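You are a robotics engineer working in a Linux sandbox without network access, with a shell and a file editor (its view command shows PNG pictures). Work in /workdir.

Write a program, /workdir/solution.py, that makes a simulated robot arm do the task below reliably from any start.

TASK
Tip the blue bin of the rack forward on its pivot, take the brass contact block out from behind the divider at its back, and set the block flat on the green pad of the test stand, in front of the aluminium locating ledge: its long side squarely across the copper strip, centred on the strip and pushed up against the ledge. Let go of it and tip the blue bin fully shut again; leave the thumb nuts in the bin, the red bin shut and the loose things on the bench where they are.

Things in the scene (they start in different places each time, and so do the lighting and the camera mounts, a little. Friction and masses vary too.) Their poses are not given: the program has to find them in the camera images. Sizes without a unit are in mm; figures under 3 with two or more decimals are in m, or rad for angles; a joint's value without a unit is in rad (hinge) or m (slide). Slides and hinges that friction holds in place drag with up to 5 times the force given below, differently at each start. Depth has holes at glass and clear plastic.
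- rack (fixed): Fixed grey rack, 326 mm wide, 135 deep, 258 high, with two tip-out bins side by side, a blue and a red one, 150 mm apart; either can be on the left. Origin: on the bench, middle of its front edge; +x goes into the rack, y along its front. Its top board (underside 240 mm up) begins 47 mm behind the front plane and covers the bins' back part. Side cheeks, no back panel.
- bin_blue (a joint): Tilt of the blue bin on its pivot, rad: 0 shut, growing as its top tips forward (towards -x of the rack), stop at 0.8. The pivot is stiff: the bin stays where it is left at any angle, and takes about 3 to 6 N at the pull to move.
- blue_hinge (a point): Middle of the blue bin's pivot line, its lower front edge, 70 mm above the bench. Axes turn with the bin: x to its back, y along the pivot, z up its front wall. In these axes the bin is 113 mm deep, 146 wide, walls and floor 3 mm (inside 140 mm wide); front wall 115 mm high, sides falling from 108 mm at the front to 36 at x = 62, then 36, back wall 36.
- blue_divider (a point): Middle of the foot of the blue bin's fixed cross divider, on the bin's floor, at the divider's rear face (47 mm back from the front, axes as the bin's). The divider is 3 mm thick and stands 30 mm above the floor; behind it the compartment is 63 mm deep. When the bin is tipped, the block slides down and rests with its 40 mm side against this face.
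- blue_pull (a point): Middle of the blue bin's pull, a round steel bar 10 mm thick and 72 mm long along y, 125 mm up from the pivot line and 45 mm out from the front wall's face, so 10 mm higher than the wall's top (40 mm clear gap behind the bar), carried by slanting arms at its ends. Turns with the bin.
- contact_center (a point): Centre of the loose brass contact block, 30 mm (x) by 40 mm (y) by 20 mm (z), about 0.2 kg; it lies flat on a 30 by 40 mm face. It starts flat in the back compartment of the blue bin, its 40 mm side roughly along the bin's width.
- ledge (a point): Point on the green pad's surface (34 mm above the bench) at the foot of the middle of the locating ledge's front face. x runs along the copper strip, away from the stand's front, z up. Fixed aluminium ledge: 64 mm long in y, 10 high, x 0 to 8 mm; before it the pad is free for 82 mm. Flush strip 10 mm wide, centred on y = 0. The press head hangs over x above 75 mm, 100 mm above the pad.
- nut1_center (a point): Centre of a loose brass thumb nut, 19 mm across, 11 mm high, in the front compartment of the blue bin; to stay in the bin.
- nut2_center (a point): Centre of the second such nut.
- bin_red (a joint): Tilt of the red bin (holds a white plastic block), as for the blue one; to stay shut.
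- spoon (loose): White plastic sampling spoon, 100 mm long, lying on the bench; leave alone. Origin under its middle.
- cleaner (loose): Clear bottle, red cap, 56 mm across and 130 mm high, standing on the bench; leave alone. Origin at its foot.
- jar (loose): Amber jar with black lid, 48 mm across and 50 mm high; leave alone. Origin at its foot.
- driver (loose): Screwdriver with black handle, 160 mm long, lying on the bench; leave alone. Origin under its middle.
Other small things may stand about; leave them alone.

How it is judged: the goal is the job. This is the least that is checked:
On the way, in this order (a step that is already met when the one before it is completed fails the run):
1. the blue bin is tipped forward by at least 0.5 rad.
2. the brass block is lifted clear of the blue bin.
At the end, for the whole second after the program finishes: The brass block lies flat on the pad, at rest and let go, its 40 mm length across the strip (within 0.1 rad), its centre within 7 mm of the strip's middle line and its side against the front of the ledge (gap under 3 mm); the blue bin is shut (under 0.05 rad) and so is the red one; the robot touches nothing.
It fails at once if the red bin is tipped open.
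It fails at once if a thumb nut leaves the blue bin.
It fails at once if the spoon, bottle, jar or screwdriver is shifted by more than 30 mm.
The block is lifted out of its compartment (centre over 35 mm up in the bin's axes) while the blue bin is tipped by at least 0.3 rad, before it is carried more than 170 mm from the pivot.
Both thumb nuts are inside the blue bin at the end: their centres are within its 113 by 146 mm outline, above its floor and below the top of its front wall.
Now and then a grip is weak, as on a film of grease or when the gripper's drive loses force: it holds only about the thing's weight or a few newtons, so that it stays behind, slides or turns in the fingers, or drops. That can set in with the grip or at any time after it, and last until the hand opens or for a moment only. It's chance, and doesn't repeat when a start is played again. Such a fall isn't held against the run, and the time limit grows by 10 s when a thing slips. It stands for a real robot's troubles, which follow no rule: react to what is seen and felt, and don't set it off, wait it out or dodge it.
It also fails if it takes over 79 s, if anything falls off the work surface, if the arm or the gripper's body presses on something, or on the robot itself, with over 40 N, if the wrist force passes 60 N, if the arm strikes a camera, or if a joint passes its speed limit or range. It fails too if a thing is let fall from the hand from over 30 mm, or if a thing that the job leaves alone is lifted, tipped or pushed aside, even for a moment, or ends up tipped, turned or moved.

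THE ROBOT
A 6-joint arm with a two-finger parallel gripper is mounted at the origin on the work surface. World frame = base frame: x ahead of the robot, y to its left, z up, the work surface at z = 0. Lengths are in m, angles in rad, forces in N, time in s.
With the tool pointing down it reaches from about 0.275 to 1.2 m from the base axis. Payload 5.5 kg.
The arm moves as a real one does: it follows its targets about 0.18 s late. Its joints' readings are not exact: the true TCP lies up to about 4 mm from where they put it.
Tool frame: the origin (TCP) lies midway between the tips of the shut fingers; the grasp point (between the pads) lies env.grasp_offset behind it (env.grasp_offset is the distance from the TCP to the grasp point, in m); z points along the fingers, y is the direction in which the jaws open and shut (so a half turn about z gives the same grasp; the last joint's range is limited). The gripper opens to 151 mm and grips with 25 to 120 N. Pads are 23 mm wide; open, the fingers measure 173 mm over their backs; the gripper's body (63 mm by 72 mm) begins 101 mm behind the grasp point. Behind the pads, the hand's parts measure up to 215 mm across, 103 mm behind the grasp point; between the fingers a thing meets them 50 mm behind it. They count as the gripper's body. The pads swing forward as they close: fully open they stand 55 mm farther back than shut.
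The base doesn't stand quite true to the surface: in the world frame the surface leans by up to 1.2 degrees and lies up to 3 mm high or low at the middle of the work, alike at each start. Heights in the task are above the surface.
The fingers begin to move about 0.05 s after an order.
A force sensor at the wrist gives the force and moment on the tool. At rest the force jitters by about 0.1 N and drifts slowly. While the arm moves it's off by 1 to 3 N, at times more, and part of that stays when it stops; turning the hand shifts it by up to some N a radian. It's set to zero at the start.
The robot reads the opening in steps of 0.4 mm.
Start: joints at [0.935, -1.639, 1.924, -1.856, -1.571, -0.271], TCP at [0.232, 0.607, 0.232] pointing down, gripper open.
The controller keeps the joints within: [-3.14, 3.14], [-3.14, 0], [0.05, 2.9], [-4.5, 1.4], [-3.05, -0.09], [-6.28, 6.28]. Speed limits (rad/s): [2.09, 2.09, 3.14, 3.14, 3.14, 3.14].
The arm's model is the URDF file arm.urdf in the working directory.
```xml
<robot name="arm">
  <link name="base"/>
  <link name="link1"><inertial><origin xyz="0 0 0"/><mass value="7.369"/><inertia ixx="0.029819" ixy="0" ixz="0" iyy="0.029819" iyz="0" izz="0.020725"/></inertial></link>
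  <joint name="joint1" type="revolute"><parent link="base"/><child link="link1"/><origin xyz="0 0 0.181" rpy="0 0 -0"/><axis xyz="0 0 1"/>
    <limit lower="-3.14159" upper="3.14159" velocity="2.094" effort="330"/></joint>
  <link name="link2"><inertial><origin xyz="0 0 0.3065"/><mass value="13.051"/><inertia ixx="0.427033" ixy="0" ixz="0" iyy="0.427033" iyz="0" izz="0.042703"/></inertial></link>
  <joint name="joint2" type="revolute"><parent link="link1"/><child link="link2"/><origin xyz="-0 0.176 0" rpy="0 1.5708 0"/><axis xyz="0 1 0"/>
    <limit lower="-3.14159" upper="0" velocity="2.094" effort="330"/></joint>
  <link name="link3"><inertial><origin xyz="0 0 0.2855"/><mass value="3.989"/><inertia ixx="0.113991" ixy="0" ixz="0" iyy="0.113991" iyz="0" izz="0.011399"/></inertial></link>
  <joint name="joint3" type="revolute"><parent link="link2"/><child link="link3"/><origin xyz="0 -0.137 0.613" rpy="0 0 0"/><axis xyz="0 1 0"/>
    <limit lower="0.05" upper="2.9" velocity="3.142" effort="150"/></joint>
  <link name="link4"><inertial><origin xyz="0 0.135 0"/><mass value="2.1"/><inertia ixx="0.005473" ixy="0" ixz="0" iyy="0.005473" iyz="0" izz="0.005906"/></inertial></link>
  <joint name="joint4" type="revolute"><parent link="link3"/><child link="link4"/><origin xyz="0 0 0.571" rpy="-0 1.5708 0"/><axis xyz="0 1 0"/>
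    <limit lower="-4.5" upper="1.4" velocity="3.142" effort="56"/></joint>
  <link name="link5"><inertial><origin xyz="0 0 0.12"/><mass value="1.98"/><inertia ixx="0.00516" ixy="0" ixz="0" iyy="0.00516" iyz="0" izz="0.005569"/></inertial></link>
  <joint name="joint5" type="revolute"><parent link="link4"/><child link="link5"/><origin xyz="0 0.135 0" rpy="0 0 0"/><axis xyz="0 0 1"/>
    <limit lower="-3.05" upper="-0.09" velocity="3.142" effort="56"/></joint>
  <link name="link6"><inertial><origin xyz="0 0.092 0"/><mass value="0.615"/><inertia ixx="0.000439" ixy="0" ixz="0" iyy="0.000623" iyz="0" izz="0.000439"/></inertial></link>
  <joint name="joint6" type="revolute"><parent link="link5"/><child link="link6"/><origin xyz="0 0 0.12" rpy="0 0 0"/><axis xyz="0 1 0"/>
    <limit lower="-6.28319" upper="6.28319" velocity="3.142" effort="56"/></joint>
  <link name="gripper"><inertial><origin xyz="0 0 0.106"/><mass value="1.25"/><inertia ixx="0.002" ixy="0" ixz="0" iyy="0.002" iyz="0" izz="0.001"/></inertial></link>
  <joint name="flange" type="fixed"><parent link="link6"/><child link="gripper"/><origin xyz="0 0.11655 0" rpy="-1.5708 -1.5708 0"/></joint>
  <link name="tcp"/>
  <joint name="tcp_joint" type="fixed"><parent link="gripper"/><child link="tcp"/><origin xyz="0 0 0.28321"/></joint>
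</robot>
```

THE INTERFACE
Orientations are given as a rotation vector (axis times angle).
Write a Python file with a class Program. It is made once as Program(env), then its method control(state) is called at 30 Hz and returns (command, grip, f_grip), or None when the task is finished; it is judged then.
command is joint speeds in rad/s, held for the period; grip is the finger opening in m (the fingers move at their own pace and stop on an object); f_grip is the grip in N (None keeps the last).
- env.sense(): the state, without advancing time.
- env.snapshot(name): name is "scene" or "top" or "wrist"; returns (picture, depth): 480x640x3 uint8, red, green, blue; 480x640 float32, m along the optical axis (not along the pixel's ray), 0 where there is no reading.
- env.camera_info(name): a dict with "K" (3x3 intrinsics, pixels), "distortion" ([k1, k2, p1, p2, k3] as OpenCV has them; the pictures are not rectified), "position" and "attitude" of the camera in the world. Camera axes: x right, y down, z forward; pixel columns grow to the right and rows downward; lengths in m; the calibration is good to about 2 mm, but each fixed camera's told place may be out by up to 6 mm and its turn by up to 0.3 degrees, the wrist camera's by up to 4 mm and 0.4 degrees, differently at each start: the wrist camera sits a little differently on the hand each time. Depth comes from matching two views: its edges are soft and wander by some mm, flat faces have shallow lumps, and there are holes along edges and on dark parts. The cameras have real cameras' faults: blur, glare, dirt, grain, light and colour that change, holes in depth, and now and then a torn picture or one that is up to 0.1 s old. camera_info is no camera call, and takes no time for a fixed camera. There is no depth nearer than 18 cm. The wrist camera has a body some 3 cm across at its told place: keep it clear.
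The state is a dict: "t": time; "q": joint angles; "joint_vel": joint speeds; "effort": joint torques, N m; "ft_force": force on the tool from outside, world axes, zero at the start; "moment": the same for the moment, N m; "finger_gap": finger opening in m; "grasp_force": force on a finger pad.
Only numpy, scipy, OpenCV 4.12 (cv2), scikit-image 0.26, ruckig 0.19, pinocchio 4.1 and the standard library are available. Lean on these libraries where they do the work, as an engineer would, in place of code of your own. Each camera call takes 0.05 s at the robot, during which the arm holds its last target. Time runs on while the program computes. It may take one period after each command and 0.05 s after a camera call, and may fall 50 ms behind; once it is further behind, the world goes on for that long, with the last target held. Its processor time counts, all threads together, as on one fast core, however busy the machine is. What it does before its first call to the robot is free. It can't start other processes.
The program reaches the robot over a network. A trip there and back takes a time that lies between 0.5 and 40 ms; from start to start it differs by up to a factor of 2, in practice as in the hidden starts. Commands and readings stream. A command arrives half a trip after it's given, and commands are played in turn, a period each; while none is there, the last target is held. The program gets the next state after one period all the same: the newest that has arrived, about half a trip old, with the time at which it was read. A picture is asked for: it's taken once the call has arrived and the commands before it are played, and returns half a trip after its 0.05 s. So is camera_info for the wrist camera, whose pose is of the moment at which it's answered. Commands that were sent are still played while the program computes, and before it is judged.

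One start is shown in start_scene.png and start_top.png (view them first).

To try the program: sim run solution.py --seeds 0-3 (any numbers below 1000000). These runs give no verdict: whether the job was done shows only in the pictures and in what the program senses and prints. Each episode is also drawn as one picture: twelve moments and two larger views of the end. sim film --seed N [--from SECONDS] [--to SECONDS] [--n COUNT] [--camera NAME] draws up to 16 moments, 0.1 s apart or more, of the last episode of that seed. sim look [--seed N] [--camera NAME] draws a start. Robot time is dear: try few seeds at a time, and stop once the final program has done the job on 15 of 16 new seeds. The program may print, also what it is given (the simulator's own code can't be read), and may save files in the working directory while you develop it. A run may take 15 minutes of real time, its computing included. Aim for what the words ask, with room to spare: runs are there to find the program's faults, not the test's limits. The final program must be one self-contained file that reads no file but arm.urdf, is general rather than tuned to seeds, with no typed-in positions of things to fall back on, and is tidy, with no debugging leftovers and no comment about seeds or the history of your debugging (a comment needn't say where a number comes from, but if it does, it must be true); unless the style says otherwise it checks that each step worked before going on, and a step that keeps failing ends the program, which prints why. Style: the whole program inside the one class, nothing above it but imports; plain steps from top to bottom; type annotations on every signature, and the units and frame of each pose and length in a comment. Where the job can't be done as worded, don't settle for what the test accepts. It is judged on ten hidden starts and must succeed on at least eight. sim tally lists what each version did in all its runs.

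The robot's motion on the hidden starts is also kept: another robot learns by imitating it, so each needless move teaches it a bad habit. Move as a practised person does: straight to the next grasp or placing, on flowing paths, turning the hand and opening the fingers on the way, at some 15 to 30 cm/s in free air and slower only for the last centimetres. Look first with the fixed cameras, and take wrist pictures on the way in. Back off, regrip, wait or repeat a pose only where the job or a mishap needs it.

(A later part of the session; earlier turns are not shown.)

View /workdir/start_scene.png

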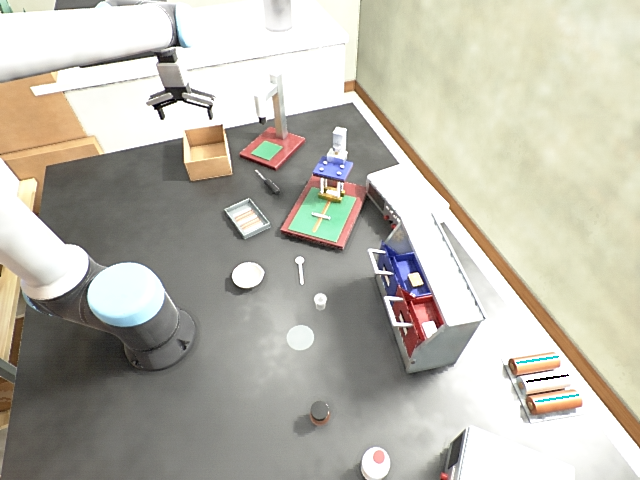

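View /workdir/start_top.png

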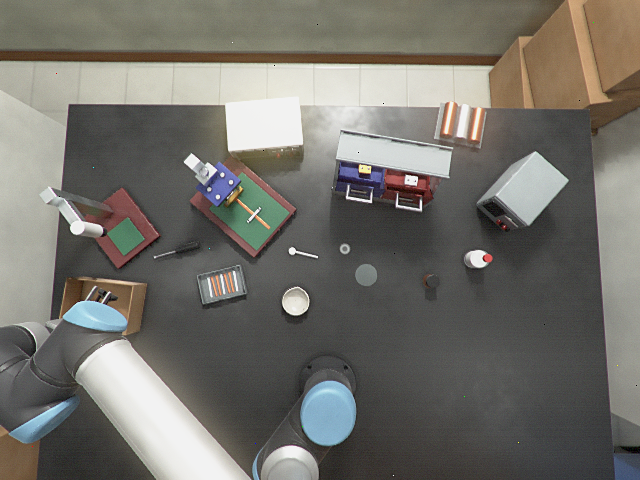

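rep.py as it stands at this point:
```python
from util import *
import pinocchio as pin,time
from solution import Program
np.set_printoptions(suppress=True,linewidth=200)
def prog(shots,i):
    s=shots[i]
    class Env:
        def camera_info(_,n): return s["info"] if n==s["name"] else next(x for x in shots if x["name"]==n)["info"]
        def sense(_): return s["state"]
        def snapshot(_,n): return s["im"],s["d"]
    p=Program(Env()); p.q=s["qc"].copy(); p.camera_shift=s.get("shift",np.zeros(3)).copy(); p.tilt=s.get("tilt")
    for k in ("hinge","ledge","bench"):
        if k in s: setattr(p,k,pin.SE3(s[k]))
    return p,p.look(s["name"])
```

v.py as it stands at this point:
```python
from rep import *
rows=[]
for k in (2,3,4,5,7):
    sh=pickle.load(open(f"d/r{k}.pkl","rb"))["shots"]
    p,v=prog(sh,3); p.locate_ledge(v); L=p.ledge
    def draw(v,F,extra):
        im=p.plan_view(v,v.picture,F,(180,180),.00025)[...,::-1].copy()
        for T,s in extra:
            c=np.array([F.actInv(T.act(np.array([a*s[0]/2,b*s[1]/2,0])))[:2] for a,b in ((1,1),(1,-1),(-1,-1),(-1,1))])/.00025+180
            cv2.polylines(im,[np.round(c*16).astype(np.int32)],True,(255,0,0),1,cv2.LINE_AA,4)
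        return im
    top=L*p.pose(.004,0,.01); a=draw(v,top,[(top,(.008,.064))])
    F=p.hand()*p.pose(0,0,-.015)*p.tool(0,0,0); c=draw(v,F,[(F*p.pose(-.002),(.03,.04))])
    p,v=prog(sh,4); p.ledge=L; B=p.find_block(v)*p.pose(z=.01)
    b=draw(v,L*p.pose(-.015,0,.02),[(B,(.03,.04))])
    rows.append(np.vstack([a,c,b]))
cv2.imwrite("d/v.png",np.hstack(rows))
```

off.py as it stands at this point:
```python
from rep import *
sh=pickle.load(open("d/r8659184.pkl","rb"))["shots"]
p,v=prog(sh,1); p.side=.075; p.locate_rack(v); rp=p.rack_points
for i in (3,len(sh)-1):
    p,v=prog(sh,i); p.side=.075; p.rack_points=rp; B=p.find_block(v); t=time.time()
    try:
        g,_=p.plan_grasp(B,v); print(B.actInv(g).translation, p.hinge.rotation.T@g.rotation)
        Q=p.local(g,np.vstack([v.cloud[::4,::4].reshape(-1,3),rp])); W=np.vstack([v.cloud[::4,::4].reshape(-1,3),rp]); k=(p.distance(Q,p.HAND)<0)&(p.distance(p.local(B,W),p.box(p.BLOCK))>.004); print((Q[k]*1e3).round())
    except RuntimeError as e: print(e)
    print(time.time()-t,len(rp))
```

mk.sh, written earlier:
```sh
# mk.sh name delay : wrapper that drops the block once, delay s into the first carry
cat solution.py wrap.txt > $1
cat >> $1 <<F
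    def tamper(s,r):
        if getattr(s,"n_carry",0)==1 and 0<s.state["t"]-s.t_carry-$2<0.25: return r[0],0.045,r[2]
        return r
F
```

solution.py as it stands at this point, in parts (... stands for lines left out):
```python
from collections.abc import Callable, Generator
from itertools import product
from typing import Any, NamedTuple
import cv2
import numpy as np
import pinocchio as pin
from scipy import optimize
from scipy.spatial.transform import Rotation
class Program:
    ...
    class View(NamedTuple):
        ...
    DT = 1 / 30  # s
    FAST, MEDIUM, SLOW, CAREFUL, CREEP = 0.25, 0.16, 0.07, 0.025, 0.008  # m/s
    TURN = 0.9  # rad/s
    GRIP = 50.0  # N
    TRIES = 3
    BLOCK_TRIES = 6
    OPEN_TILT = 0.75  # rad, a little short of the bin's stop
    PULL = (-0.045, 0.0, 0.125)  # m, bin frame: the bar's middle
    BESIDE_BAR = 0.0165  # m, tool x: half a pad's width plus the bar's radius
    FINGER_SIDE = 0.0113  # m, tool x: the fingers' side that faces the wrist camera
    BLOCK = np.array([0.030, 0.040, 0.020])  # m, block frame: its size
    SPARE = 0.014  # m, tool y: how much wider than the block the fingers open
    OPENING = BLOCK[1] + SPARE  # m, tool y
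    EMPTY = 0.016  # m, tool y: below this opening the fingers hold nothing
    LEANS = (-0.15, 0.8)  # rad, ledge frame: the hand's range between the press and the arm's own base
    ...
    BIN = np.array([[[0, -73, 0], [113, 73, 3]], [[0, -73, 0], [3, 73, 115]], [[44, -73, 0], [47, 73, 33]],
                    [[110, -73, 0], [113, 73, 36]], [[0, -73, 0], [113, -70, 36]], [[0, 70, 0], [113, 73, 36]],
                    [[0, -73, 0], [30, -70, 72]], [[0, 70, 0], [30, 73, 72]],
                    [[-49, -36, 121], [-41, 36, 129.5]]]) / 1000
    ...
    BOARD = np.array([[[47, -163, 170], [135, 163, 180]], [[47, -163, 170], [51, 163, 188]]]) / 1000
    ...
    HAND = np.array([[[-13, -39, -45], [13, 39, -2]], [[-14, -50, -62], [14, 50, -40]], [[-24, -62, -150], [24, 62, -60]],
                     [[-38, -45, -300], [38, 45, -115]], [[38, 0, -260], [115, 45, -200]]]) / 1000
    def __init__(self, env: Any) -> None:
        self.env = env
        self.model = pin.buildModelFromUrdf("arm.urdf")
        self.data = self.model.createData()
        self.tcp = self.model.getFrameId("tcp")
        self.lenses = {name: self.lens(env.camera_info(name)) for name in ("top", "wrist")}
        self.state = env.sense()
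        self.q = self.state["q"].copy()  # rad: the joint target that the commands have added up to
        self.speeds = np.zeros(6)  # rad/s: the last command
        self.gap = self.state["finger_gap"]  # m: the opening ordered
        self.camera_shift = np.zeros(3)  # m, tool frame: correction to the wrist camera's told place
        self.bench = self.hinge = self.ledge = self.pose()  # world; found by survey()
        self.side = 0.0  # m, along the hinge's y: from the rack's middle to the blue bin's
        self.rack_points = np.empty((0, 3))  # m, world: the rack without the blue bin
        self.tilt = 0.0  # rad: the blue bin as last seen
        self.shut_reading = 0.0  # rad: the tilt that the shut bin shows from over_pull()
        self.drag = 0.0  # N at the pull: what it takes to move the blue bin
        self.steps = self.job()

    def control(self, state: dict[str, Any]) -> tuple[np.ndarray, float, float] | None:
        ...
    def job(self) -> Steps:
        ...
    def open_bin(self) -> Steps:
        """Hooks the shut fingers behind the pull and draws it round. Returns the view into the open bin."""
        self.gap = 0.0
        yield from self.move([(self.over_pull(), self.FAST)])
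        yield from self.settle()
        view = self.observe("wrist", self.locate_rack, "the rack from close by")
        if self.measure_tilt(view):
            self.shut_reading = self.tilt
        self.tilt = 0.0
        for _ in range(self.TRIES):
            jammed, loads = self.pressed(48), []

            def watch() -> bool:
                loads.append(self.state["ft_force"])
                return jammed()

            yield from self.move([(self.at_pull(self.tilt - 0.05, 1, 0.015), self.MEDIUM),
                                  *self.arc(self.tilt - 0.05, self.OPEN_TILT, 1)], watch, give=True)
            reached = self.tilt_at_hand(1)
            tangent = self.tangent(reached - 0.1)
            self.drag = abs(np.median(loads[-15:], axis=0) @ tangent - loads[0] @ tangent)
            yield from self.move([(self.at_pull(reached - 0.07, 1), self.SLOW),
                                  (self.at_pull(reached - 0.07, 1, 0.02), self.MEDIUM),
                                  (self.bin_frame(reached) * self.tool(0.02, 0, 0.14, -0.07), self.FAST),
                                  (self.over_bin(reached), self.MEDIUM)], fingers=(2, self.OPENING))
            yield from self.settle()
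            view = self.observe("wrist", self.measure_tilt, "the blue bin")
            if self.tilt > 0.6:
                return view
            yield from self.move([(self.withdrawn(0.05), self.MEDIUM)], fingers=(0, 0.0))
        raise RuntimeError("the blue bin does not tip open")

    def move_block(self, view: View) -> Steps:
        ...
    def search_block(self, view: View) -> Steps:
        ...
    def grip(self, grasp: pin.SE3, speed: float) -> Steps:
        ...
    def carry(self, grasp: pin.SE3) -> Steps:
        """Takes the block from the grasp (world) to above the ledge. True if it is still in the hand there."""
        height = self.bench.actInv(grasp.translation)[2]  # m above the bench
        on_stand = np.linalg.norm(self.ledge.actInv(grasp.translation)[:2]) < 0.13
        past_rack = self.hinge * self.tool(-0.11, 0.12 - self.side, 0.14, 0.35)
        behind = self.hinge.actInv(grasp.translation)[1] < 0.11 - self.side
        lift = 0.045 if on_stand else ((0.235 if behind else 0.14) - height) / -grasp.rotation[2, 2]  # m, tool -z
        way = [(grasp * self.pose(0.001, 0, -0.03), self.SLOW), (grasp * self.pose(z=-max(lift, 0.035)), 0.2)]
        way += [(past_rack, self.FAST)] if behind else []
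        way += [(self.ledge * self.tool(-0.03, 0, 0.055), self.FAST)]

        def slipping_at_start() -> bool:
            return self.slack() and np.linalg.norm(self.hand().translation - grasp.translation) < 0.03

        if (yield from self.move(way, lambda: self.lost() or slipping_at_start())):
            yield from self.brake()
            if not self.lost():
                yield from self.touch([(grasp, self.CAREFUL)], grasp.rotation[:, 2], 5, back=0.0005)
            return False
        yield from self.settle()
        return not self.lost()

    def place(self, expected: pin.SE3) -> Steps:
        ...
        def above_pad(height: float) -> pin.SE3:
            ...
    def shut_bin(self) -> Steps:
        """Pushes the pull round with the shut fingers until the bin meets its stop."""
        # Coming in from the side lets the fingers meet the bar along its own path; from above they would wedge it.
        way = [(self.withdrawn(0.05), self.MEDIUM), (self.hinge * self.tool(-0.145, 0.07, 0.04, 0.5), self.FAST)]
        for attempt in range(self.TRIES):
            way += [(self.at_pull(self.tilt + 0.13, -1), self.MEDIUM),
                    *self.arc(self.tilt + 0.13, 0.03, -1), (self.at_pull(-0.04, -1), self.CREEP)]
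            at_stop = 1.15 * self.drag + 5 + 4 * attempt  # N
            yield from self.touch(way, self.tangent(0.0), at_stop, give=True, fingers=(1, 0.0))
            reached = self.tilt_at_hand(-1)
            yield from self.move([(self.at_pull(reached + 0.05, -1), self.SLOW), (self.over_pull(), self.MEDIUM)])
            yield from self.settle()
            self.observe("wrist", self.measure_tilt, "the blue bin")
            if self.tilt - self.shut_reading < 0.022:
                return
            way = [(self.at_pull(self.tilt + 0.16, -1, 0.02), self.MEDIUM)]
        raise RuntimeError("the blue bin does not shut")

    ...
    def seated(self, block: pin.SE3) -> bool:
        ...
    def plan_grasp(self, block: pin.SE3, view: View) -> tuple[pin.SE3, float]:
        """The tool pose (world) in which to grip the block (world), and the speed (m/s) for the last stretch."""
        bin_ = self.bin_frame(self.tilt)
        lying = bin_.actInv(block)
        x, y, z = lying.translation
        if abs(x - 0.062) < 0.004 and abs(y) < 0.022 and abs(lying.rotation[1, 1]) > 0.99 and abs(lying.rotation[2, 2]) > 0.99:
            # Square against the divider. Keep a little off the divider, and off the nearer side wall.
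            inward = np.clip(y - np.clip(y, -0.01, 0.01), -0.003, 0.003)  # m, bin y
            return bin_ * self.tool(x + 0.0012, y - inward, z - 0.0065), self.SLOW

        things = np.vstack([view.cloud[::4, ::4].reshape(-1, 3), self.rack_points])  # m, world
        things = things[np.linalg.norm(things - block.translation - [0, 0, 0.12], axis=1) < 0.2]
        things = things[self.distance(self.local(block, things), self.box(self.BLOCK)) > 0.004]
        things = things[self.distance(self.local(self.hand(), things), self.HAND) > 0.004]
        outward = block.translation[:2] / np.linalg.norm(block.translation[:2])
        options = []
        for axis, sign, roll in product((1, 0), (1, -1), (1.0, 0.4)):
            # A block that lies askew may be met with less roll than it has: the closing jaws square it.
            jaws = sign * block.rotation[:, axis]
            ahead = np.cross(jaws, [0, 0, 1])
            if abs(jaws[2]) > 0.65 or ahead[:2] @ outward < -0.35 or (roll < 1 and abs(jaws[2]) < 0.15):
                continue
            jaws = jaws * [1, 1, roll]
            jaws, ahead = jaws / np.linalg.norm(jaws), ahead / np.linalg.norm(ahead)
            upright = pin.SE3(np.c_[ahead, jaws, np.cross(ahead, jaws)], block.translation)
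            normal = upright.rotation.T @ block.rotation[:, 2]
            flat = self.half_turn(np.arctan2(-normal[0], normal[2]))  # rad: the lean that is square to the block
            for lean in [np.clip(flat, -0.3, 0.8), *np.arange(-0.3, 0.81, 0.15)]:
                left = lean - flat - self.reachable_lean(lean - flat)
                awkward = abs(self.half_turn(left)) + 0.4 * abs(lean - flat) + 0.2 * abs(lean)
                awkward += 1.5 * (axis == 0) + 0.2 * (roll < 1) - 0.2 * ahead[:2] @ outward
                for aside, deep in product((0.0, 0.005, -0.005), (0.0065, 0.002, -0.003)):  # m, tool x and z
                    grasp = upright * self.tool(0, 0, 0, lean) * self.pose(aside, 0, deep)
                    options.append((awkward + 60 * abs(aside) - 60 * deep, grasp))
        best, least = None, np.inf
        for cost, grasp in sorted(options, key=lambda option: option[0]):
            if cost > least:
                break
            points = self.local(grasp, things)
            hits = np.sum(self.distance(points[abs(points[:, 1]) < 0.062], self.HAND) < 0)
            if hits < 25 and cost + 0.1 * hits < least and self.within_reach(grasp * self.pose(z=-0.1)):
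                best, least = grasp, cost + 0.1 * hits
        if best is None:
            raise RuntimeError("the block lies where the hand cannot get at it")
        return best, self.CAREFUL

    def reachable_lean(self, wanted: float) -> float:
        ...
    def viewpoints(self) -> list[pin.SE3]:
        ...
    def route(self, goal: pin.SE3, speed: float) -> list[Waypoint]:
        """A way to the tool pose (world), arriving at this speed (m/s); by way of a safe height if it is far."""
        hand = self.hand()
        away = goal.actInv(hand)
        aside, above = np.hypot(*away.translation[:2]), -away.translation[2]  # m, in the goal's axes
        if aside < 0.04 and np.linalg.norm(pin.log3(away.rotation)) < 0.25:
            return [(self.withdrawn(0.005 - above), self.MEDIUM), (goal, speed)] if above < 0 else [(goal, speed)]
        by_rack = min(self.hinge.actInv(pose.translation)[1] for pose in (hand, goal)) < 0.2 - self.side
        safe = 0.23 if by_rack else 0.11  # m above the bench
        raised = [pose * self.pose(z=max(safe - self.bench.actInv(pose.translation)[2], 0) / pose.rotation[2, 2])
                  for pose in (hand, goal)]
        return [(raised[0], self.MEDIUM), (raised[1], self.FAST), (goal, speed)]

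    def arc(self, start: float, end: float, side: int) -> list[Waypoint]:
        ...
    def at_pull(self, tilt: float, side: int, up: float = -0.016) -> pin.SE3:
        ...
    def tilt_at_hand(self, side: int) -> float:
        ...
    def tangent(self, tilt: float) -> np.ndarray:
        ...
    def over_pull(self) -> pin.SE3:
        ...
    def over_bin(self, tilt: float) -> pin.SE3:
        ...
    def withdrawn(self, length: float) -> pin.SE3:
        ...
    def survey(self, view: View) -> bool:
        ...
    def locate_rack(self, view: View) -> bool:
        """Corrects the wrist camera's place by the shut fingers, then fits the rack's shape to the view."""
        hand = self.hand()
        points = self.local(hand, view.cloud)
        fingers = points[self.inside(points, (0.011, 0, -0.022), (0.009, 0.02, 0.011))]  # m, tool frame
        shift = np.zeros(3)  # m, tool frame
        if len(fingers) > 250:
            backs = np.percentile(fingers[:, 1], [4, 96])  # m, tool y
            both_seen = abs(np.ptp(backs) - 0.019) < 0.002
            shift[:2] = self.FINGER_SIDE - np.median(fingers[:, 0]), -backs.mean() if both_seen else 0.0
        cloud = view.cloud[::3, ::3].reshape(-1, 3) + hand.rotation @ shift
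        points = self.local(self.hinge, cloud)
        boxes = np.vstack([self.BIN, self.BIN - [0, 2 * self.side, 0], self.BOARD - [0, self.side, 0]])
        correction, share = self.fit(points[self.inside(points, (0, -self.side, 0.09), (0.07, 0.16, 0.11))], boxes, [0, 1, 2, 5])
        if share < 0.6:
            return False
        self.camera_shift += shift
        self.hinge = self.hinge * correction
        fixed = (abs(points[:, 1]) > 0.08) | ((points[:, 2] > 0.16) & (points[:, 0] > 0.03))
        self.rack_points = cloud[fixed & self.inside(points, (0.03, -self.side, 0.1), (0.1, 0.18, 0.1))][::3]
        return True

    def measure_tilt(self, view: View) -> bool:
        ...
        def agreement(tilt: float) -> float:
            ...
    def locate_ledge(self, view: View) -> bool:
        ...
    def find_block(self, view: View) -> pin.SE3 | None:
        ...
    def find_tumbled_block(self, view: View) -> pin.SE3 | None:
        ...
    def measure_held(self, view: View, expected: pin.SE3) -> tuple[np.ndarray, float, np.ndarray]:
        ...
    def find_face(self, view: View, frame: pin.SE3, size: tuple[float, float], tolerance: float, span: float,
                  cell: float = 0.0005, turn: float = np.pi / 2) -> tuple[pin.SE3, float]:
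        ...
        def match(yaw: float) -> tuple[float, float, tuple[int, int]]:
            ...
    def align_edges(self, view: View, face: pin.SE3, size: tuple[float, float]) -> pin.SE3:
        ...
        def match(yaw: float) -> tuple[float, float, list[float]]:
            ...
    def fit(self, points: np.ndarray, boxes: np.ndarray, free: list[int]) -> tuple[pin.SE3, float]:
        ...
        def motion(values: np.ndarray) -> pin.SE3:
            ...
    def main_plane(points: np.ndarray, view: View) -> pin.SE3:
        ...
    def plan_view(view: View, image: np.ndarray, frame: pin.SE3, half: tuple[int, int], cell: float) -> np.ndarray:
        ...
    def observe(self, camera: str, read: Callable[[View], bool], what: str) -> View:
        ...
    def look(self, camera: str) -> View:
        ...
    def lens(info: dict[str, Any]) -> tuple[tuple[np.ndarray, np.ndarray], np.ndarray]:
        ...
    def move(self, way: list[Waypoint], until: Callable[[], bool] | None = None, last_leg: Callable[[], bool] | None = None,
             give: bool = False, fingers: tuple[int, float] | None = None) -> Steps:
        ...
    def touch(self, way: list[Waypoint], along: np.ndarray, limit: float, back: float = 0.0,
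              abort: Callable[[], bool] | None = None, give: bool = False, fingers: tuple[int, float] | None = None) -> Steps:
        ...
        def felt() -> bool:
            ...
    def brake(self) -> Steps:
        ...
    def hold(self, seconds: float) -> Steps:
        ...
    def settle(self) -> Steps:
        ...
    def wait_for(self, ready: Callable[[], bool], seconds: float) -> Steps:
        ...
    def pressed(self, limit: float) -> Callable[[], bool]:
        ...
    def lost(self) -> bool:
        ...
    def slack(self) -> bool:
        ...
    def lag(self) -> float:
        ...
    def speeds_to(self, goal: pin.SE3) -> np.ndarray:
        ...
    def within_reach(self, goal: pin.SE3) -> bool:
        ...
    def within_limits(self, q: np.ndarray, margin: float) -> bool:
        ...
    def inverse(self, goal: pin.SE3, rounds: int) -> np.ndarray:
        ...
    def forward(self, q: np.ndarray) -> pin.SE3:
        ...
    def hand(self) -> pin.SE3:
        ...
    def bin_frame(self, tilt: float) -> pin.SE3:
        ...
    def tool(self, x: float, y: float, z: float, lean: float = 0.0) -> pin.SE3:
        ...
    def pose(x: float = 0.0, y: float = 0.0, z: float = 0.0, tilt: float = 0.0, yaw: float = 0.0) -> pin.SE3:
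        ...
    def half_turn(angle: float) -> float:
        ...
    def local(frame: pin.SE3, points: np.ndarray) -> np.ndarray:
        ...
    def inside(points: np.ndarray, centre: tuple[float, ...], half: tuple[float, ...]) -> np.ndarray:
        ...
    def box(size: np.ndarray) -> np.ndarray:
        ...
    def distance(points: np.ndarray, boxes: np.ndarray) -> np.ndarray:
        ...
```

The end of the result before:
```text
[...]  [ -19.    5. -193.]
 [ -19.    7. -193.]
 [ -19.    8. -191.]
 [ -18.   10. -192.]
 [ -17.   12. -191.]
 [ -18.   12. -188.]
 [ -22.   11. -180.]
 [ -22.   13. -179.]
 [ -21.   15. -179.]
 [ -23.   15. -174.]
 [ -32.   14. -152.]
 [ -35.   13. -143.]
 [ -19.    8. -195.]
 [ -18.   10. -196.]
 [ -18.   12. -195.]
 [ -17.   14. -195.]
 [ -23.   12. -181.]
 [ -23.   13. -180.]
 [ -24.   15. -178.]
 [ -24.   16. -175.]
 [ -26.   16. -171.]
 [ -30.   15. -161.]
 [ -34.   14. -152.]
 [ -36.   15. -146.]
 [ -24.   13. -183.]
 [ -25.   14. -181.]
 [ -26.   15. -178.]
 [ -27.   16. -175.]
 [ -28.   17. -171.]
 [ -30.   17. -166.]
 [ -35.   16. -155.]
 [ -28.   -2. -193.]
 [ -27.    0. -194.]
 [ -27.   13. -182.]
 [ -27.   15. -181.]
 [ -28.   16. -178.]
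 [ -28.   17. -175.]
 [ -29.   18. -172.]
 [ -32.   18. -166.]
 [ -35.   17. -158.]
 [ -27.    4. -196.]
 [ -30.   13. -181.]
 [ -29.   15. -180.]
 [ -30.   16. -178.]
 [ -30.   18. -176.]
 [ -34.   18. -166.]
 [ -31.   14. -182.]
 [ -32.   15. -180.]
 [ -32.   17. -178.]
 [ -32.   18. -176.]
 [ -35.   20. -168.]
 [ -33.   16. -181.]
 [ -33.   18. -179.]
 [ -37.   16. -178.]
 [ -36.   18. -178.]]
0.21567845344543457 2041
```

```bash
cd /workdir; sh mk.sh dropA.py 0.95; sh mk.sh dropB.py 0.68; sh mk.sh dropC.py 2.75; sh mk.sh dropD.py 1.45; for x in "A 11-11" "B 14-15" "C 16-17" "D 18-19"; do set -- $x; sim run drop$1.py --seeds $2 | grep -v -e ' rack ' -e 'run$' -e printed; done
```

```text
seed 11: ran (34.52 s, 0.92 s of it while the program computed)
  peaks (forces smoothed over 0.04 s; joint_speed as a share of its limit): {'wrist_N': 22.89, 'joint_speed': 0.33}
    3.8 tilt True 0.025 drag 0.0
    8.2 tilt True 0.735 drag 8.4
    8.2 block bin [62.1 -9.8 12.4] [-0.    -0.     0.003] [1.49]
    11.6 CARRY False gap 0.0 f 0.0
    12.2 block bin [18.2 -2.3 18.9] [ 0.013 -0.517 -3.095] [1.44, 1.15, 1.08, 0.78, 0.66, 0.77, 0.62, 0.67, 0.73]
    12.2 grasp [-0.9  0.4  2.8] [ 0.126  2.809 -0.179] [ 0.33 -0.3  -0.9 ]
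    18.7 ledge True [12.7  0.3  0.5] [-0.   -0.    0.01] [1.65]
    18.7 held [-1.1  0.   6.4] -0.336 [0.03 0.04 0.02]
    20.6 block ledge [-38.7  -1.4   9.5] [0.    0.    0.084] [1.45]
    20.6 grasp [-0.   0.  -6.5] [-3.142  0.     0.   ] [-0.   -0.01 -1.  ]
    24.2 ledge True [ 0.  -0.3  0.1] [0. 0. 0.] [1.59]
    24.2 held [-0.7  0.  -5.3] -0.001 [0.03 0.04 0.02]
    27.0 block ledge [-15.3   0.3   9.3] [0.    0.    0.003] [1.38]
    33.1 tilt True 0.01 drag 8.4
    Done: the block is against the ledge and the blue bin is shut.
    saved 8832927
seed 11 drawn, picture: /workdir/pics/film_33_11.png
seed 14: ran (45.34 s, 1.07 s of it while the program computed)
  peaks (forces smoothed over 0.04 s; joint_speed as a share of its limit): {'wrist_N': 26.41, 'joint_speed': 0.55}
    3.9 tilt True 0.03 drag 0.0
    8.4 tilt True 0.76 drag 9.5
    8.4 block bin [62.5 -3.1 10.8] [-0.    0.    0.01] [1.41]
    11.4 CARRY False gap 0.0 f 0.0
    12.1 block ledge None [0.48, 0.62, 0.68, 0.77]
    12.1 block ledge None [0.35]
    13.6 block bin [14.5 -5.6 29.8] [2.004 0.17  2.335] [0.47, 1.26, 1.23, 1.11]
    13.6 grasp [-1.2 -0.  -1.6] [ 0.    -2.488  0.   ] [-0.02 -0.12 -0.99]
    20.4 ledge True [ 4.4 -5.8 -6. ] [ 0.     0.    -0.003] [1.6]
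    20.4 held [1.2 0.  1.4] 0.831 [0.03 0.04 0.02]
    23.3 block ledge [-41.4   0.4   7.7] [-0.    -0.     0.018] [1.47]
    23.3 grasp [ 2.  -0.  -6.2] [-3.104 -0.    -0.487] [ 0.18  0.23 -0.96]
    28.3 ledge True [-0.  0.  0.] [-0.  0.  0.] [1.65]
    28.3 held [ 1.1  0.  -6.5] 0.313 [0.03 0.04 0.02]
    30.5 block ledge [-39.8   0.3   9.2] [ 0.    -0.    -0.008] [1.43]
    30.5 grasp [-0.  -0.  -6.5] [-3.142 -0.    -0.   ] [-0.   -0.01 -1.  ]
    34.9 ledge True [-0.  0.  0.] [-0.     0.    -0.003] [1.59]
    34.9 held [ 0.6  0.  -5.7] 0.001 [0.03 0.04 0.02]
    37.6 block ledge [-14.5   0.3   9.6] [-0.    -0.     0.006] [1.4]
    43.9 tilt True 0.005 drag 9.5
    Done: the block is against the ledge and the blue bin is shut.
    saved 8881864
seed 15: ran (35.24 s, 1.19 s of it while the program computed)
  peaks (forces smoothed over 0.04 s; joint_speed as a share of its limit): {'wrist_N': 38.69, 'joint_speed': 0.37}
    3.7 tilt True 0.005 drag 0.0
    8.1 tilt True 0.625 drag 10.0
    8.1 block bin [ 54.4 -12.    8.9] [-0.006 -0.067  0.007] [0.64, 1.53, 1.14, 1.2]
    8.1 grasp [-2.5  0.  -6. ] [ 3.082 -0.    -0.61 ] [ 0.28 -0.11 -0.96]
    12.8 CARRY False gap 0.0 f 0.0
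    13.5 block ledge None [0.45, 1.11, 0.91, 0.83, 1.1, 1.0, 1.06, 0.65, 0.88, 1.11]
    13.5 block bin [56.2 -9.7  8.3] [ 0.033 -0.06   0.018] [0.55, 1.27, 1.08, 0.97, 1.1, 1.05, 1.05, 0.4, 0.53, 0.63]
    13.5 grasp [-0.  -0.  -6.5] [ 3.142  0.    -0.   ] [ 0.61 -0.17 -0.77]
    20.2 ledge True [ 4.9 -3.7  2.4] [0.   0.   0.03] [1.63]
    20.2 held [-2.6  0.  -5.3] 0.018 [0.03 0.04 0.02]
    22.7 block ledge [-15.2  -0.   10.1] [ 0.    -0.    -0.003] [1.34]
    28.2 tilt True 0.035 drag 10.0
    31.1 tilt True 0.03 drag 10.0
    33.9 tilt True 0.035 drag 10.0
    Stopped: the blue bin does not shut.
    saved 8870382
seed 14 drawn, picture: /workdir/pics/film_35_14.png
seed 15 drawn, picture: /workdir/pics/film_35_15.png
seed 16: ran (42.7 s, 1.85 s of it while the program computed)
  peaks (forces smoothed over 0.04 s; joint_speed as a share of its limit): {'wrist_N': 20.36, 'joint_speed': 0.48}
    4.4 tilt True 0.03 drag 0.0
    8.8 tilt True 0.75 drag 5.2
    8.8 block bin [61.5 13.6 12.8] [-0.    -0.     0.006] [1.52]
    13.8 CARRY False gap 0.0 f 0.0
    14.5 block ledge None [0.5, 0.83, 0.92, 0.89, 0.8, 0.78, 0.81]
    14.5 block ledge None [0.5, 0.82, 0.94, 0.91, 0.76, 0.81, 0.93]
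    16.3 block ledge None [0.53, 0.67, 0.88, 1.11, 0.74, 0.75, 0.76, 0.92, 1.23, 1.18]
    16.3 block ledge None [0.52, 0.68, 0.69, 0.77, 1.02, 1.04, 0.93, 1.08, 0.9, 0.93]
    18.7 block ledge [-125.9  -49.2   -7.7] [-0.094 -1.645  0.018] [1.14, 1.13, 1.06, 0.98, 1.43, 1.32, 0.64, 0.66, 0.7]
    18.7 grasp [-6.1 -0.   2.3] [-1.779 -0.     2.589] [-0.17 -0.25 -0.95]
    24.4 ledge True [ 9.3  2.  11.3] [0.    0.    0.007] [1.66]
    24.4 held [-0.7  0.  -4.4] 1.311 [0.03 0.04 0.02]
    27.5 block ledge [-43.5   1.2   7.4] [0.    0.    0.069] [1.37]
    27.5 grasp [ 0.  -0.  -6.5] [-3.142  0.    -0.   ] [-0.   -0.02 -1.  ]
    32.3 ledge True [-0.   0.   0.1] [ 0.     0.    -0.003] [1.62]
    32.3 held [ 2.8  0.  -7.5] 0.008 [0.03 0.04 0.02]
    35.0 block ledge [-15.2   0.5   9.6] [0.    0.    0.007] [1.41]
    41.3 tilt True 0.005 drag 5.2
    Done: the block is against the ledge and the blue bin is shut.
    saved 8926961
seed 17: ran (27.78 s, 0.49 s of it while the program computed)
  peaks (forces smoothed over 0.04 s; joint_speed as a share of its limit): {'wrist_N': 21.97, 'joint_speed': 0.34}
    4.0 tilt True 0.0 drag 0.0
    8.4 tilt True 0.76 drag 5.4
    8.4 block bin [61.2  8.2 10.4] [-0.    -0.     0.009] [1.4]
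    13.5 CARRY False gap 0.0 f 0.0
    14.2 block ledge [-29.2 -28.6  11.1] [-0.    -0.    -0.149] [1.32]
    14.2 grasp [ 0.  -0.  -6.5] [ 3.142 -0.     0.   ] [-0.   -0.01 -1.  ]
    17.6 ledge True [10.8 -6.9  1. ] [0.   0.   0.01] [1.66]
    17.6 held [-0.8  0.  -5.2] 0.005 [0.03 0.04 0.02]
    20.3 block ledge [-15.3   0.8   9.9] [-0.     0.    -0.005] [1.34]
    26.4 tilt True 0.005 drag 5.4
    Done: the block is against the ledge and the blue bin is shut.
    saved 8911461
seed 16 drawn, picture: /workdir/pics/film_37_16.png
seed 17 drawn, picture: /workdir/pics/film_37_17.png
seed 18: ran (17.36 s, 1.43 s of it while the program computed)
  peaks (forces smoothed over 0.04 s; joint_speed as a share of its limit): {'wrist_N': 16.52, 'joint_speed': 0.72}
    3.7 tilt True 0.03 drag 0.0
    8.1 tilt True 0.755 drag 8.5
    8.1 block bin [60.8 10.8 10.9] [-0.     0.     0.007] [1.49]
    11.9 CARRY False gap 0.0 f 0.0
    12.6 block ledge None [1.1, 1.02, 0.91, 0.69, 0.95, 1.11, 0.64, 0.79, 0.86]
    12.6 block ledge None [1.06, 1.01, 0.91, 0.67, 0.92, 1.1, 0.7, 0.97, 0.88]
    14.7 block bin [-94.3 -37.3   5.2] [0.717 0.467 1.818] [1.18, 0.99, 0.91, 1.25, 1.13, 1.09, 1.05, 0.98, 0.86]
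    14.7 grasp [ 0.   3.1 -4.4] [ 1.895 -1.895  0.56 ] [ 0.56  0.04 -0.83]
    Stopped: the way leads beyond the joints' limits.
    saved 8948349
seed 19: ran (17.59 s, 0.32 s of it while the program computed)
  peaks (forces smoothed over 0.04 s; joint_speed as a share of its limit): {'wrist_N': 12.81, 'joint_speed': 0.25}
    3.7 tilt True 0.035 drag 0.0
    8.0 tilt True 0.6 drag 8.9
    11.8 tilt True 0.595 drag 0.1
    15.6 tilt True 0.6 drag 0.4
    Stopped: the blue bin does not tip open.
    saved 8946493
seed 18 drawn, picture: /workdir/pics/film_39_18.png
seed 19 drawn, picture: /workdir/pics/film_39_19.png
```

```bash
cd /workdir; cat > v.py <<'E'
from rep import *
rows=[]
for k in (8870382,8946493,8911461):
    e=pickle.load(open(f"d/r{k}.pkl","rb")); sh=e["shots"]; H=e["hinge"]
    print(loc(H[:3,3],sh[1]["hinge"]),sh[2]["shift"])
    r=[]
    for i in (1,2):
        sh[i]["shift"]=sh[2]["shift"]; p,v=prog(sh,i); Q=loc(v.cloud.reshape(-1,3),H); Q=Q[abs(Q[:,1])<.05]
        im=scat(Q,(0,2),((-140,130),(-20,200)),2.2)
        for th in ((0,) if i==1 else (.75,)):
            for b in p.BIN[[0,1,2,3,8]]:
                c=np.array([p.pose(tilt=th).act(np.array([b[a,0],0,b[c,2]]))[[0,2]] for a,c in ((0,0),(0,1),(1,1),(1,0))])*1e3
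                cv2.polylines(im,[np.c_[(c[:,0]+140)*2.2,(200-c[:,1])*2.2].astype(np.int32)],True,(0,0,255))
        r.append(im)
        if i==1: r.append(np.pad(cv2.resize(v.picture[...,::-1],(600,450)),((0,34),(0,0),(0,0))))
    rows.append(np.hstack(r))
cv2.imwrite("d/v.png",np.vstack(rows))
E
python3 v.py
```

View /workdir/d/v.png

View /workdir/pics/film_39_18.png

```text
[0.0008486  0.00070505 0.01357361] [-0.00088237  0.00321997  0.        ]
[-0.00187557 -0.00678873  0.01358964] [0.00046442 0.00091431 0.        ]
[ 0.0083058  -0.00270036  0.00336466] [-0.00322818 -0.00042637  0.        ]
```

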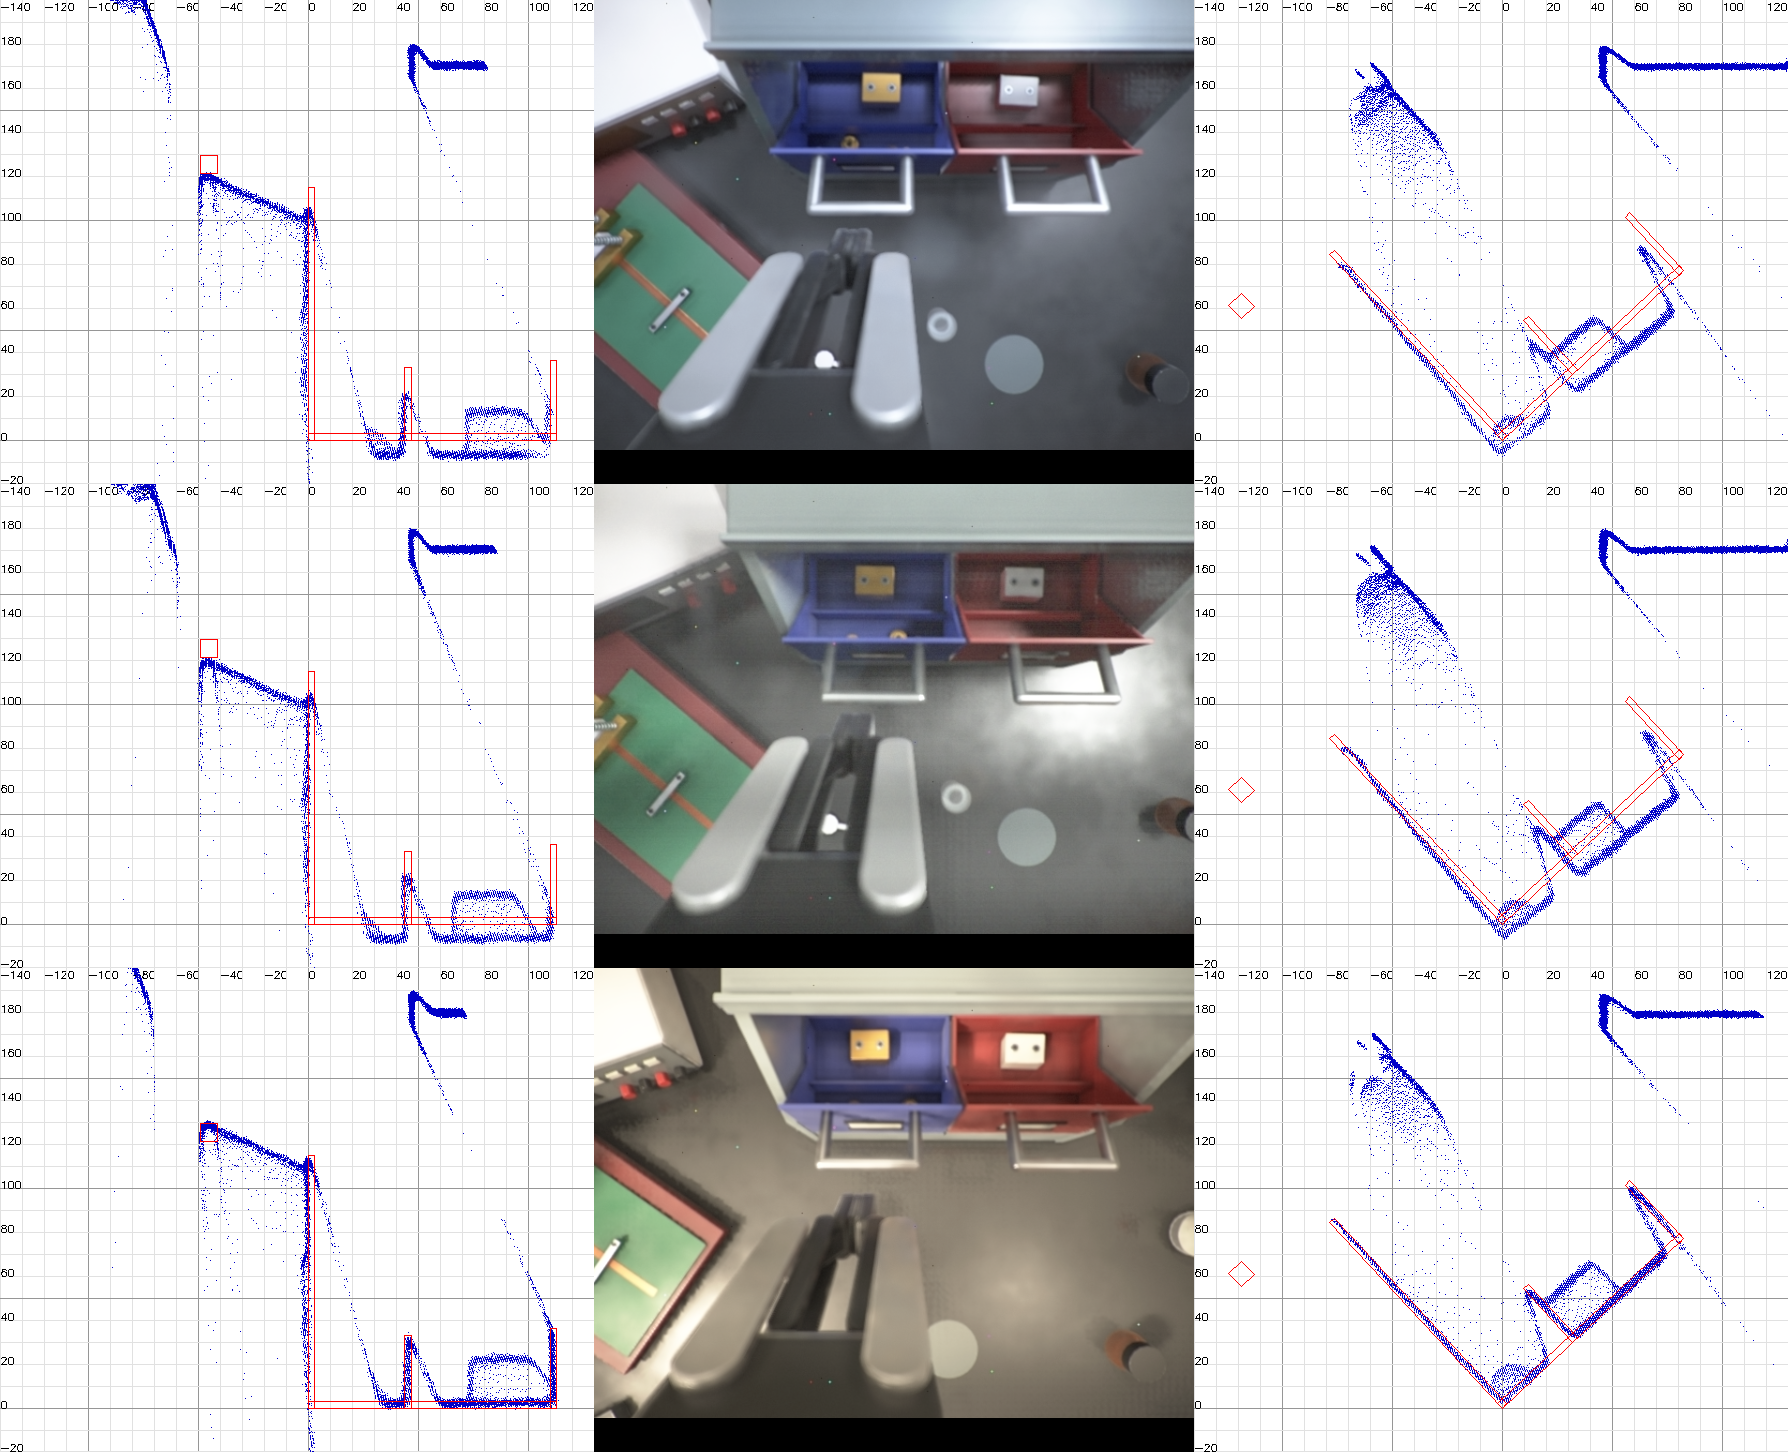

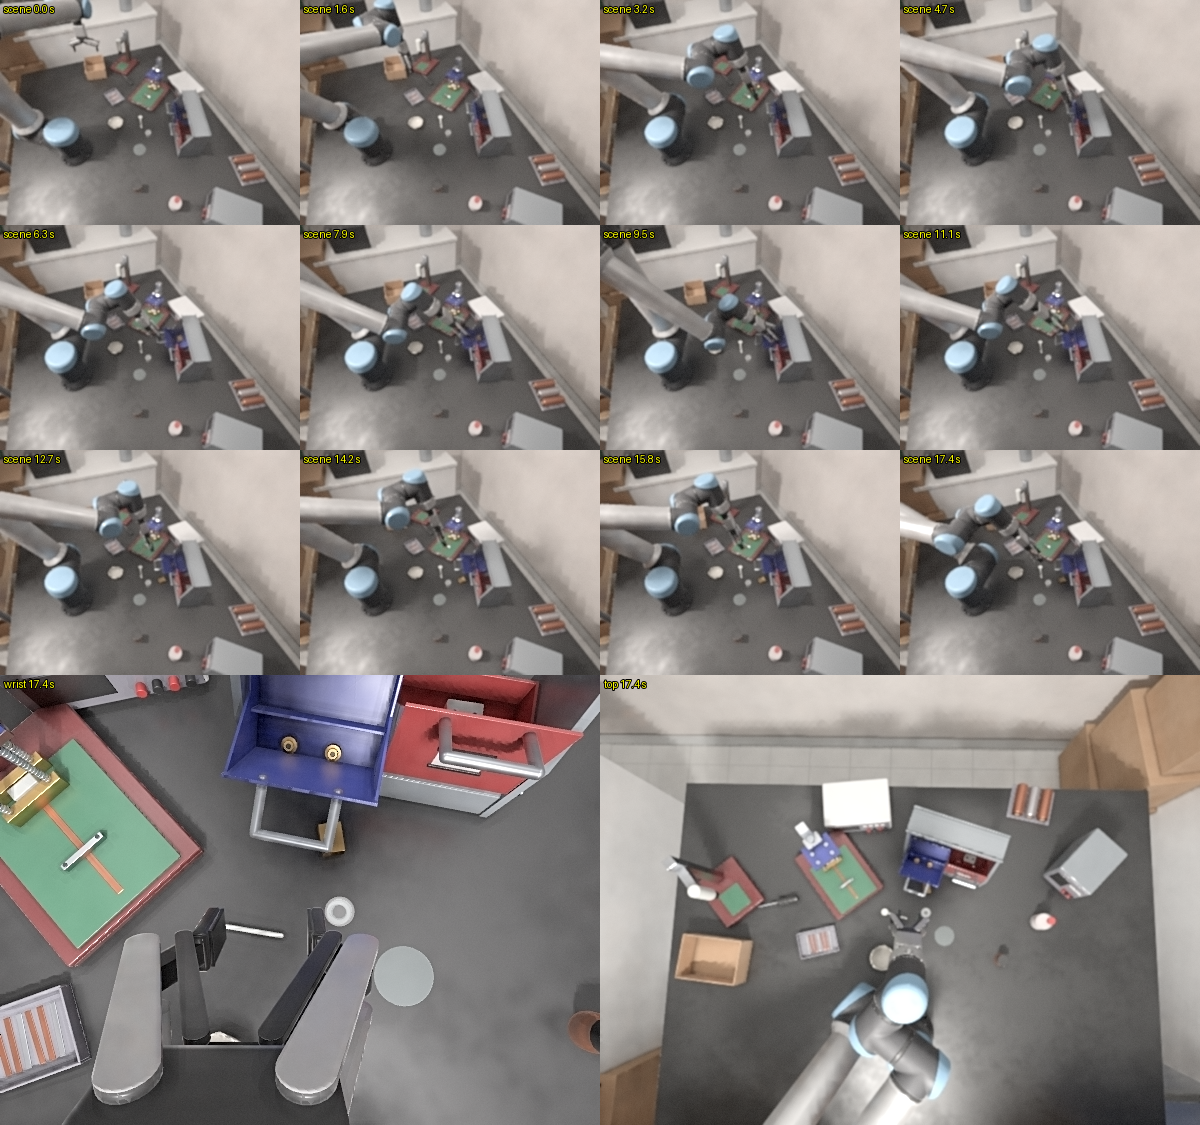

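```bash
cd /workdir; python3 - <<'E'
s=open("solution.py").read()
def R(a,b):
    global s
    assert s.count(a)==1,a
    s=s.replace(a,b)
R("""        view = self.observe("wrist", self.locate_rack, "the rack from close by")
        if self.measure_tilt(view):
            self.shut_reading = self.tilt
        self.tilt = 0.0
""","""        self.observe("wrist", self.locate_rack, "the rack from close by")
""")
R("""        self.shut_reading = 0.0  # rad: the tilt that the shut bin shows from over_pull()
""","")
R("self.tilt - self.shut_reading < 0.022","self.tilt < 0.033")
R("""        points = self.local(self.hinge, cloud)
        boxes""","""        points = self.local(self.hinge, cloud)
        board = points[self.inside(points, (0.09, -self.side, 0.18), (0.03, 0.15, 0.025))]
        if len(board) < 30:
            return False
        hinge = self.hinge * self.pose(z=np.median(board[:, 2]) - self.BOARD[0, 1, 2])  # world
        points = self.local(hinge, cloud)
        boxes""")
R("""        if share < 0.6:
            return False
        self.camera_shift += shift
        self.hinge = self.hinge * correction""","""        if share < 0.68:
            return False
        self.camera_shift += shift
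        self.hinge = hinge * correction""")
R("""        raised = [pose * self.pose(z=max(safe - self.bench.actInv(pose.translation)[2], 0) / pose.rotation[2, 2])
                  for pose in (hand, goal)]
        return [(raised[0], self.MEDIUM), (raised[1], self.FAST), (goal, speed)]
""","""        poses = self.way_out(hand, safe) + self.way_out(goal, safe)[::-1]
        return [(pose, self.MEDIUM) for pose in poses] + [(goal, speed)]

    def way_out(self, pose: pin.SE3, height: float) -> list[pin.SE3]:
        \"\"\"Tool poses (world) from this one back along the fingers up to a height (m) above the bench.

        Where that would fold the arm too far, the hand comes more upright on the way.
        \"\"\"
        length = max(height - self.bench.actInv(pose.translation)[2], 0) / -pose.rotation[2, 2]  # m
        out = pose * self.pose(z=-length)
        if length < 0.1 or self.within_reach(out):
            return [out]
        upright = pin.exp3(0.8 * np.cross(pose.rotation[:, 2], [0, 0, -1])) @ pose.rotation
        return [pose * self.pose(z=-0.1), pin.SE3(upright, out.translation)]
""")
R("""        height = self.bench.actInv(grasp.translation)[2]  # m above the bench
""","")
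R("""        lift = 0.045 if on_stand else ((0.235 if behind else 0.14) - height) / -grasp.rotation[2, 2]  # m, tool -z
        way = [(grasp * self.pose(0.001, 0, -0.03), self.SLOW), (grasp * self.pose(z=-max(lift, 0.035)), 0.2)]
""","""        clear = grasp * self.pose(0.001, 0, -0.03)
        height = 0.235 if behind else 0.085 if on_stand else 0.14  # m above the bench
        way = [(clear, self.SLOW), *((pose, 0.2) for pose in self.way_out(clear, height))]
""")
R("""        things = np.vstack([view.cloud[::4, ::4].reshape(-1, 3), self.rack_points])  # m, world
""","""        seen = view.cloud[::4, ::4]
        steps = [np.linalg.norm(beside - seen, axis=-1) for beside in (view.cloud[1::4, ::4], view.cloud[::4, 1::4])]
        things = np.vstack([seen[np.maximum(*steps) < 0.004], self.rack_points])  # m, world; without smeared edges
""")
R("awkward = abs(self.half_turn(left)) + 0.4 * abs(lean - flat) + 0.2 * abs(lean)","awkward = abs(self.half_turn(left)) + 0.6 * abs(lean - flat) + 0.2 * abs(lean)")
open("solution.py","w").write(s)
E
cat > off.py <<'E'
from rep import *
import glob
of=Program.fit
def ff(s,*a,**k):
    r=of(s,*a,**k); s.share=r[1]; return r
Program.fit=ff
rng=np.random.default_rng(0)
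for f in sorted(glob.glob("d/r*.pkl")):
    e=pickle.load(open(f,"rb")); sh=e["shots"]
    p,v=prog(sh,0); p.survey(v); side=p.side; H0=p.hinge
    out=[]
    for j in range(5):
        p,v=prog(sh,1); p.side=side; p.hinge=H0*(p.pose(*rng.uniform(-.006,.006,3),yaw=rng.uniform(-.02,.02)) if j else p.pose()); ok=p.locate_rack(v)
        out.append(np.r_[H0.actInv(p.hinge.translation)*1e3,p.share])
    out=np.array(out); H=p.hinge; cs=p.camera_shift
    sh[2]["shift"]=cs; p,v=prog(sh,2); p.hinge=H; p.measure_tilt(v)
    print(f,out[0].round(2),"spread",np.ptp(out[:,:3],axis=0).round(1),out[:,3].min().round(2),round(p.tilt,3),(cs*1e3).round(1),"q3max",max(l["q"][2] for l in e["log"]).round(2))
E
python3 off.py
```

```text
d/r0.pkl [-2.98 -0.53  2.34  0.82] spread [0.1 0.3 0.1] 0.82 0.77 [ 2.  -1.5  0. ] q3max 2.65
d/r1.pkl [ 4.79 -9.85  7.71  0.83] spread [0.4 1.1 0.2] 0.81 0.755 [1.2 2.3 0. ] q3max 2.63
d/r2.pkl [-3.16 -0.41  2.21  0.82] spread [0.2 0.7 0.1] 0.82 0.745 [ 1.8 -1.3  0. ] q3max 2.76
d/r3.pkl [-1.74  2.22  1.33  0.81] spread [0.1 2.1 0.1] 0.8 0.76 [-0.9 -0.5  0. ] q3max 2.71
d/r4.pkl [  4.83 -10.35   8.19   0.83] spread [2.4 2.  0.3] 0.81 0.73 [1.4 2.2 0. ] q3max 2.73
d/r5.pkl [-6.07 -8.23 -0.79  0.8 ] spread [0.2 0.7 0.1] 0.8 0.76 [ 1.9 -1.5  0. ] q3max 2.75
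d/r6.pkl [7.65 4.32 1.57 0.8 ] spread [2.1 1.7 0.2] 0.77 0.73 [-1.  -0.6  0. ] q3max 2.64
d/r7.pkl [4.18 2.18 0.4  0.84] spread [0.1 1.4 0.1] 0.83 0.74 [-3.2 -2.1  0. ] q3max 2.71
d/r8502704.pkl [3.8  1.05 0.25 0.84] spread [0.1 1.2 0.1] 0.83 0.735 [-3.5  0.   0. ] q3max 2.72
d/r8503755.pkl [7.97 4.39 1.65 0.83] spread [0.1 0.8 0.1] 0.81 0.74 [-0.7 -0.6  0. ] q3max 2.73
d/r8504116.pkl [ 2.42  2.17 -1.36  0.79] spread [0.1 1.5 0.2] 0.79 0.75 [ 0.2 -0.   0. ] q3max 2.77
d/r8505786.pkl [-2.73  1.04  6.12  0.84] spread [0.1 0.7 0.1] 0.84 0.75 [-1.  -1.9  0. ] q3max 2.74
d/r8525547.pkl [-0.88  1.45  4.81  0.83] spread [0.  0.4 0.2] 0.83 0.755 [1.3 0.8 0. ] q3max 2.77
d/r8532132.pkl [-7.78 -4.7  11.24  0.85] spread [0.2 1.4 0. ] 0.85 0.725 [-0.3 -2.4  0. ] q3max 2.72
d/r8659184.pkl [6.24 1.88 1.8  0.83] spread [0.1 1.9 0.3] 0.82 0.755 [ 2.4 -2.3  0. ] q3max 2.66
d/r8676330.pkl [1.15 1.41 3.97 0.84] spread [0.2 1.6 0.1] 0.83 0.745 [2.2 2.6 0. ] q3max 2.75
d/r8715786.pkl [-1.62 -4.97 -0.3   0.81] spread [0.1 1.7 0.2] 0.8 0.765 [-0.4 -2.7  0. ] q3max 2.74
d/r8721986.pkl [ 1.6  -1.2   4.79  0.82] spread [0.2 1.3 0.2] 0.82 0.745 [-2.1 -0.3  0. ] q3max 2.82
d/r8832927.pkl [6.43 2.79 1.89 0.83] spread [0.1 1.7 0.2] 0.82 0.735 [ 2.5 -2.2  0. ] q3max 2.74
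d/r8870382.pkl [0.75 0.6  3.95 0.84] spread [0.1 0.6 0.1] 0.84 0.71 [-0.9  3.2  0. ] q3max 2.65
d/r8881864.pkl [ 6.73 -4.79 -5.    0.82] spread [0.1 0.7 0.1] 0.81 0.755 [ 0.9 -1.4  0. ] q3max 2.8
d/r8911461.pkl [ 8.34 -1.45  3.41  0.83] spread [0.1 1.4 0.2] 0.83 0.76 [-3.2 -0.4  0. ] q3max 2.71
d/r8926961.pkl [0.77 5.31 9.83 0.83] spread [0.2 1.2 0.1] 0.82 0.745 [ 1.4 -0.4  0. ] q3max 2.8
d/r8946493.pkl [-1.93 -6.42  4.03  0.84] spread [0.1 0.2 0.1] 0.84 0.68 [0.5 0.9 0. ] q3max 2.62
d/r8948349.pkl [-1.94 -2.86 10.05  0.83] spread [0.2 0.6 0.1] 0.83 0.755 [ 1.4 -1.5  0. ] q3max 2.64
```

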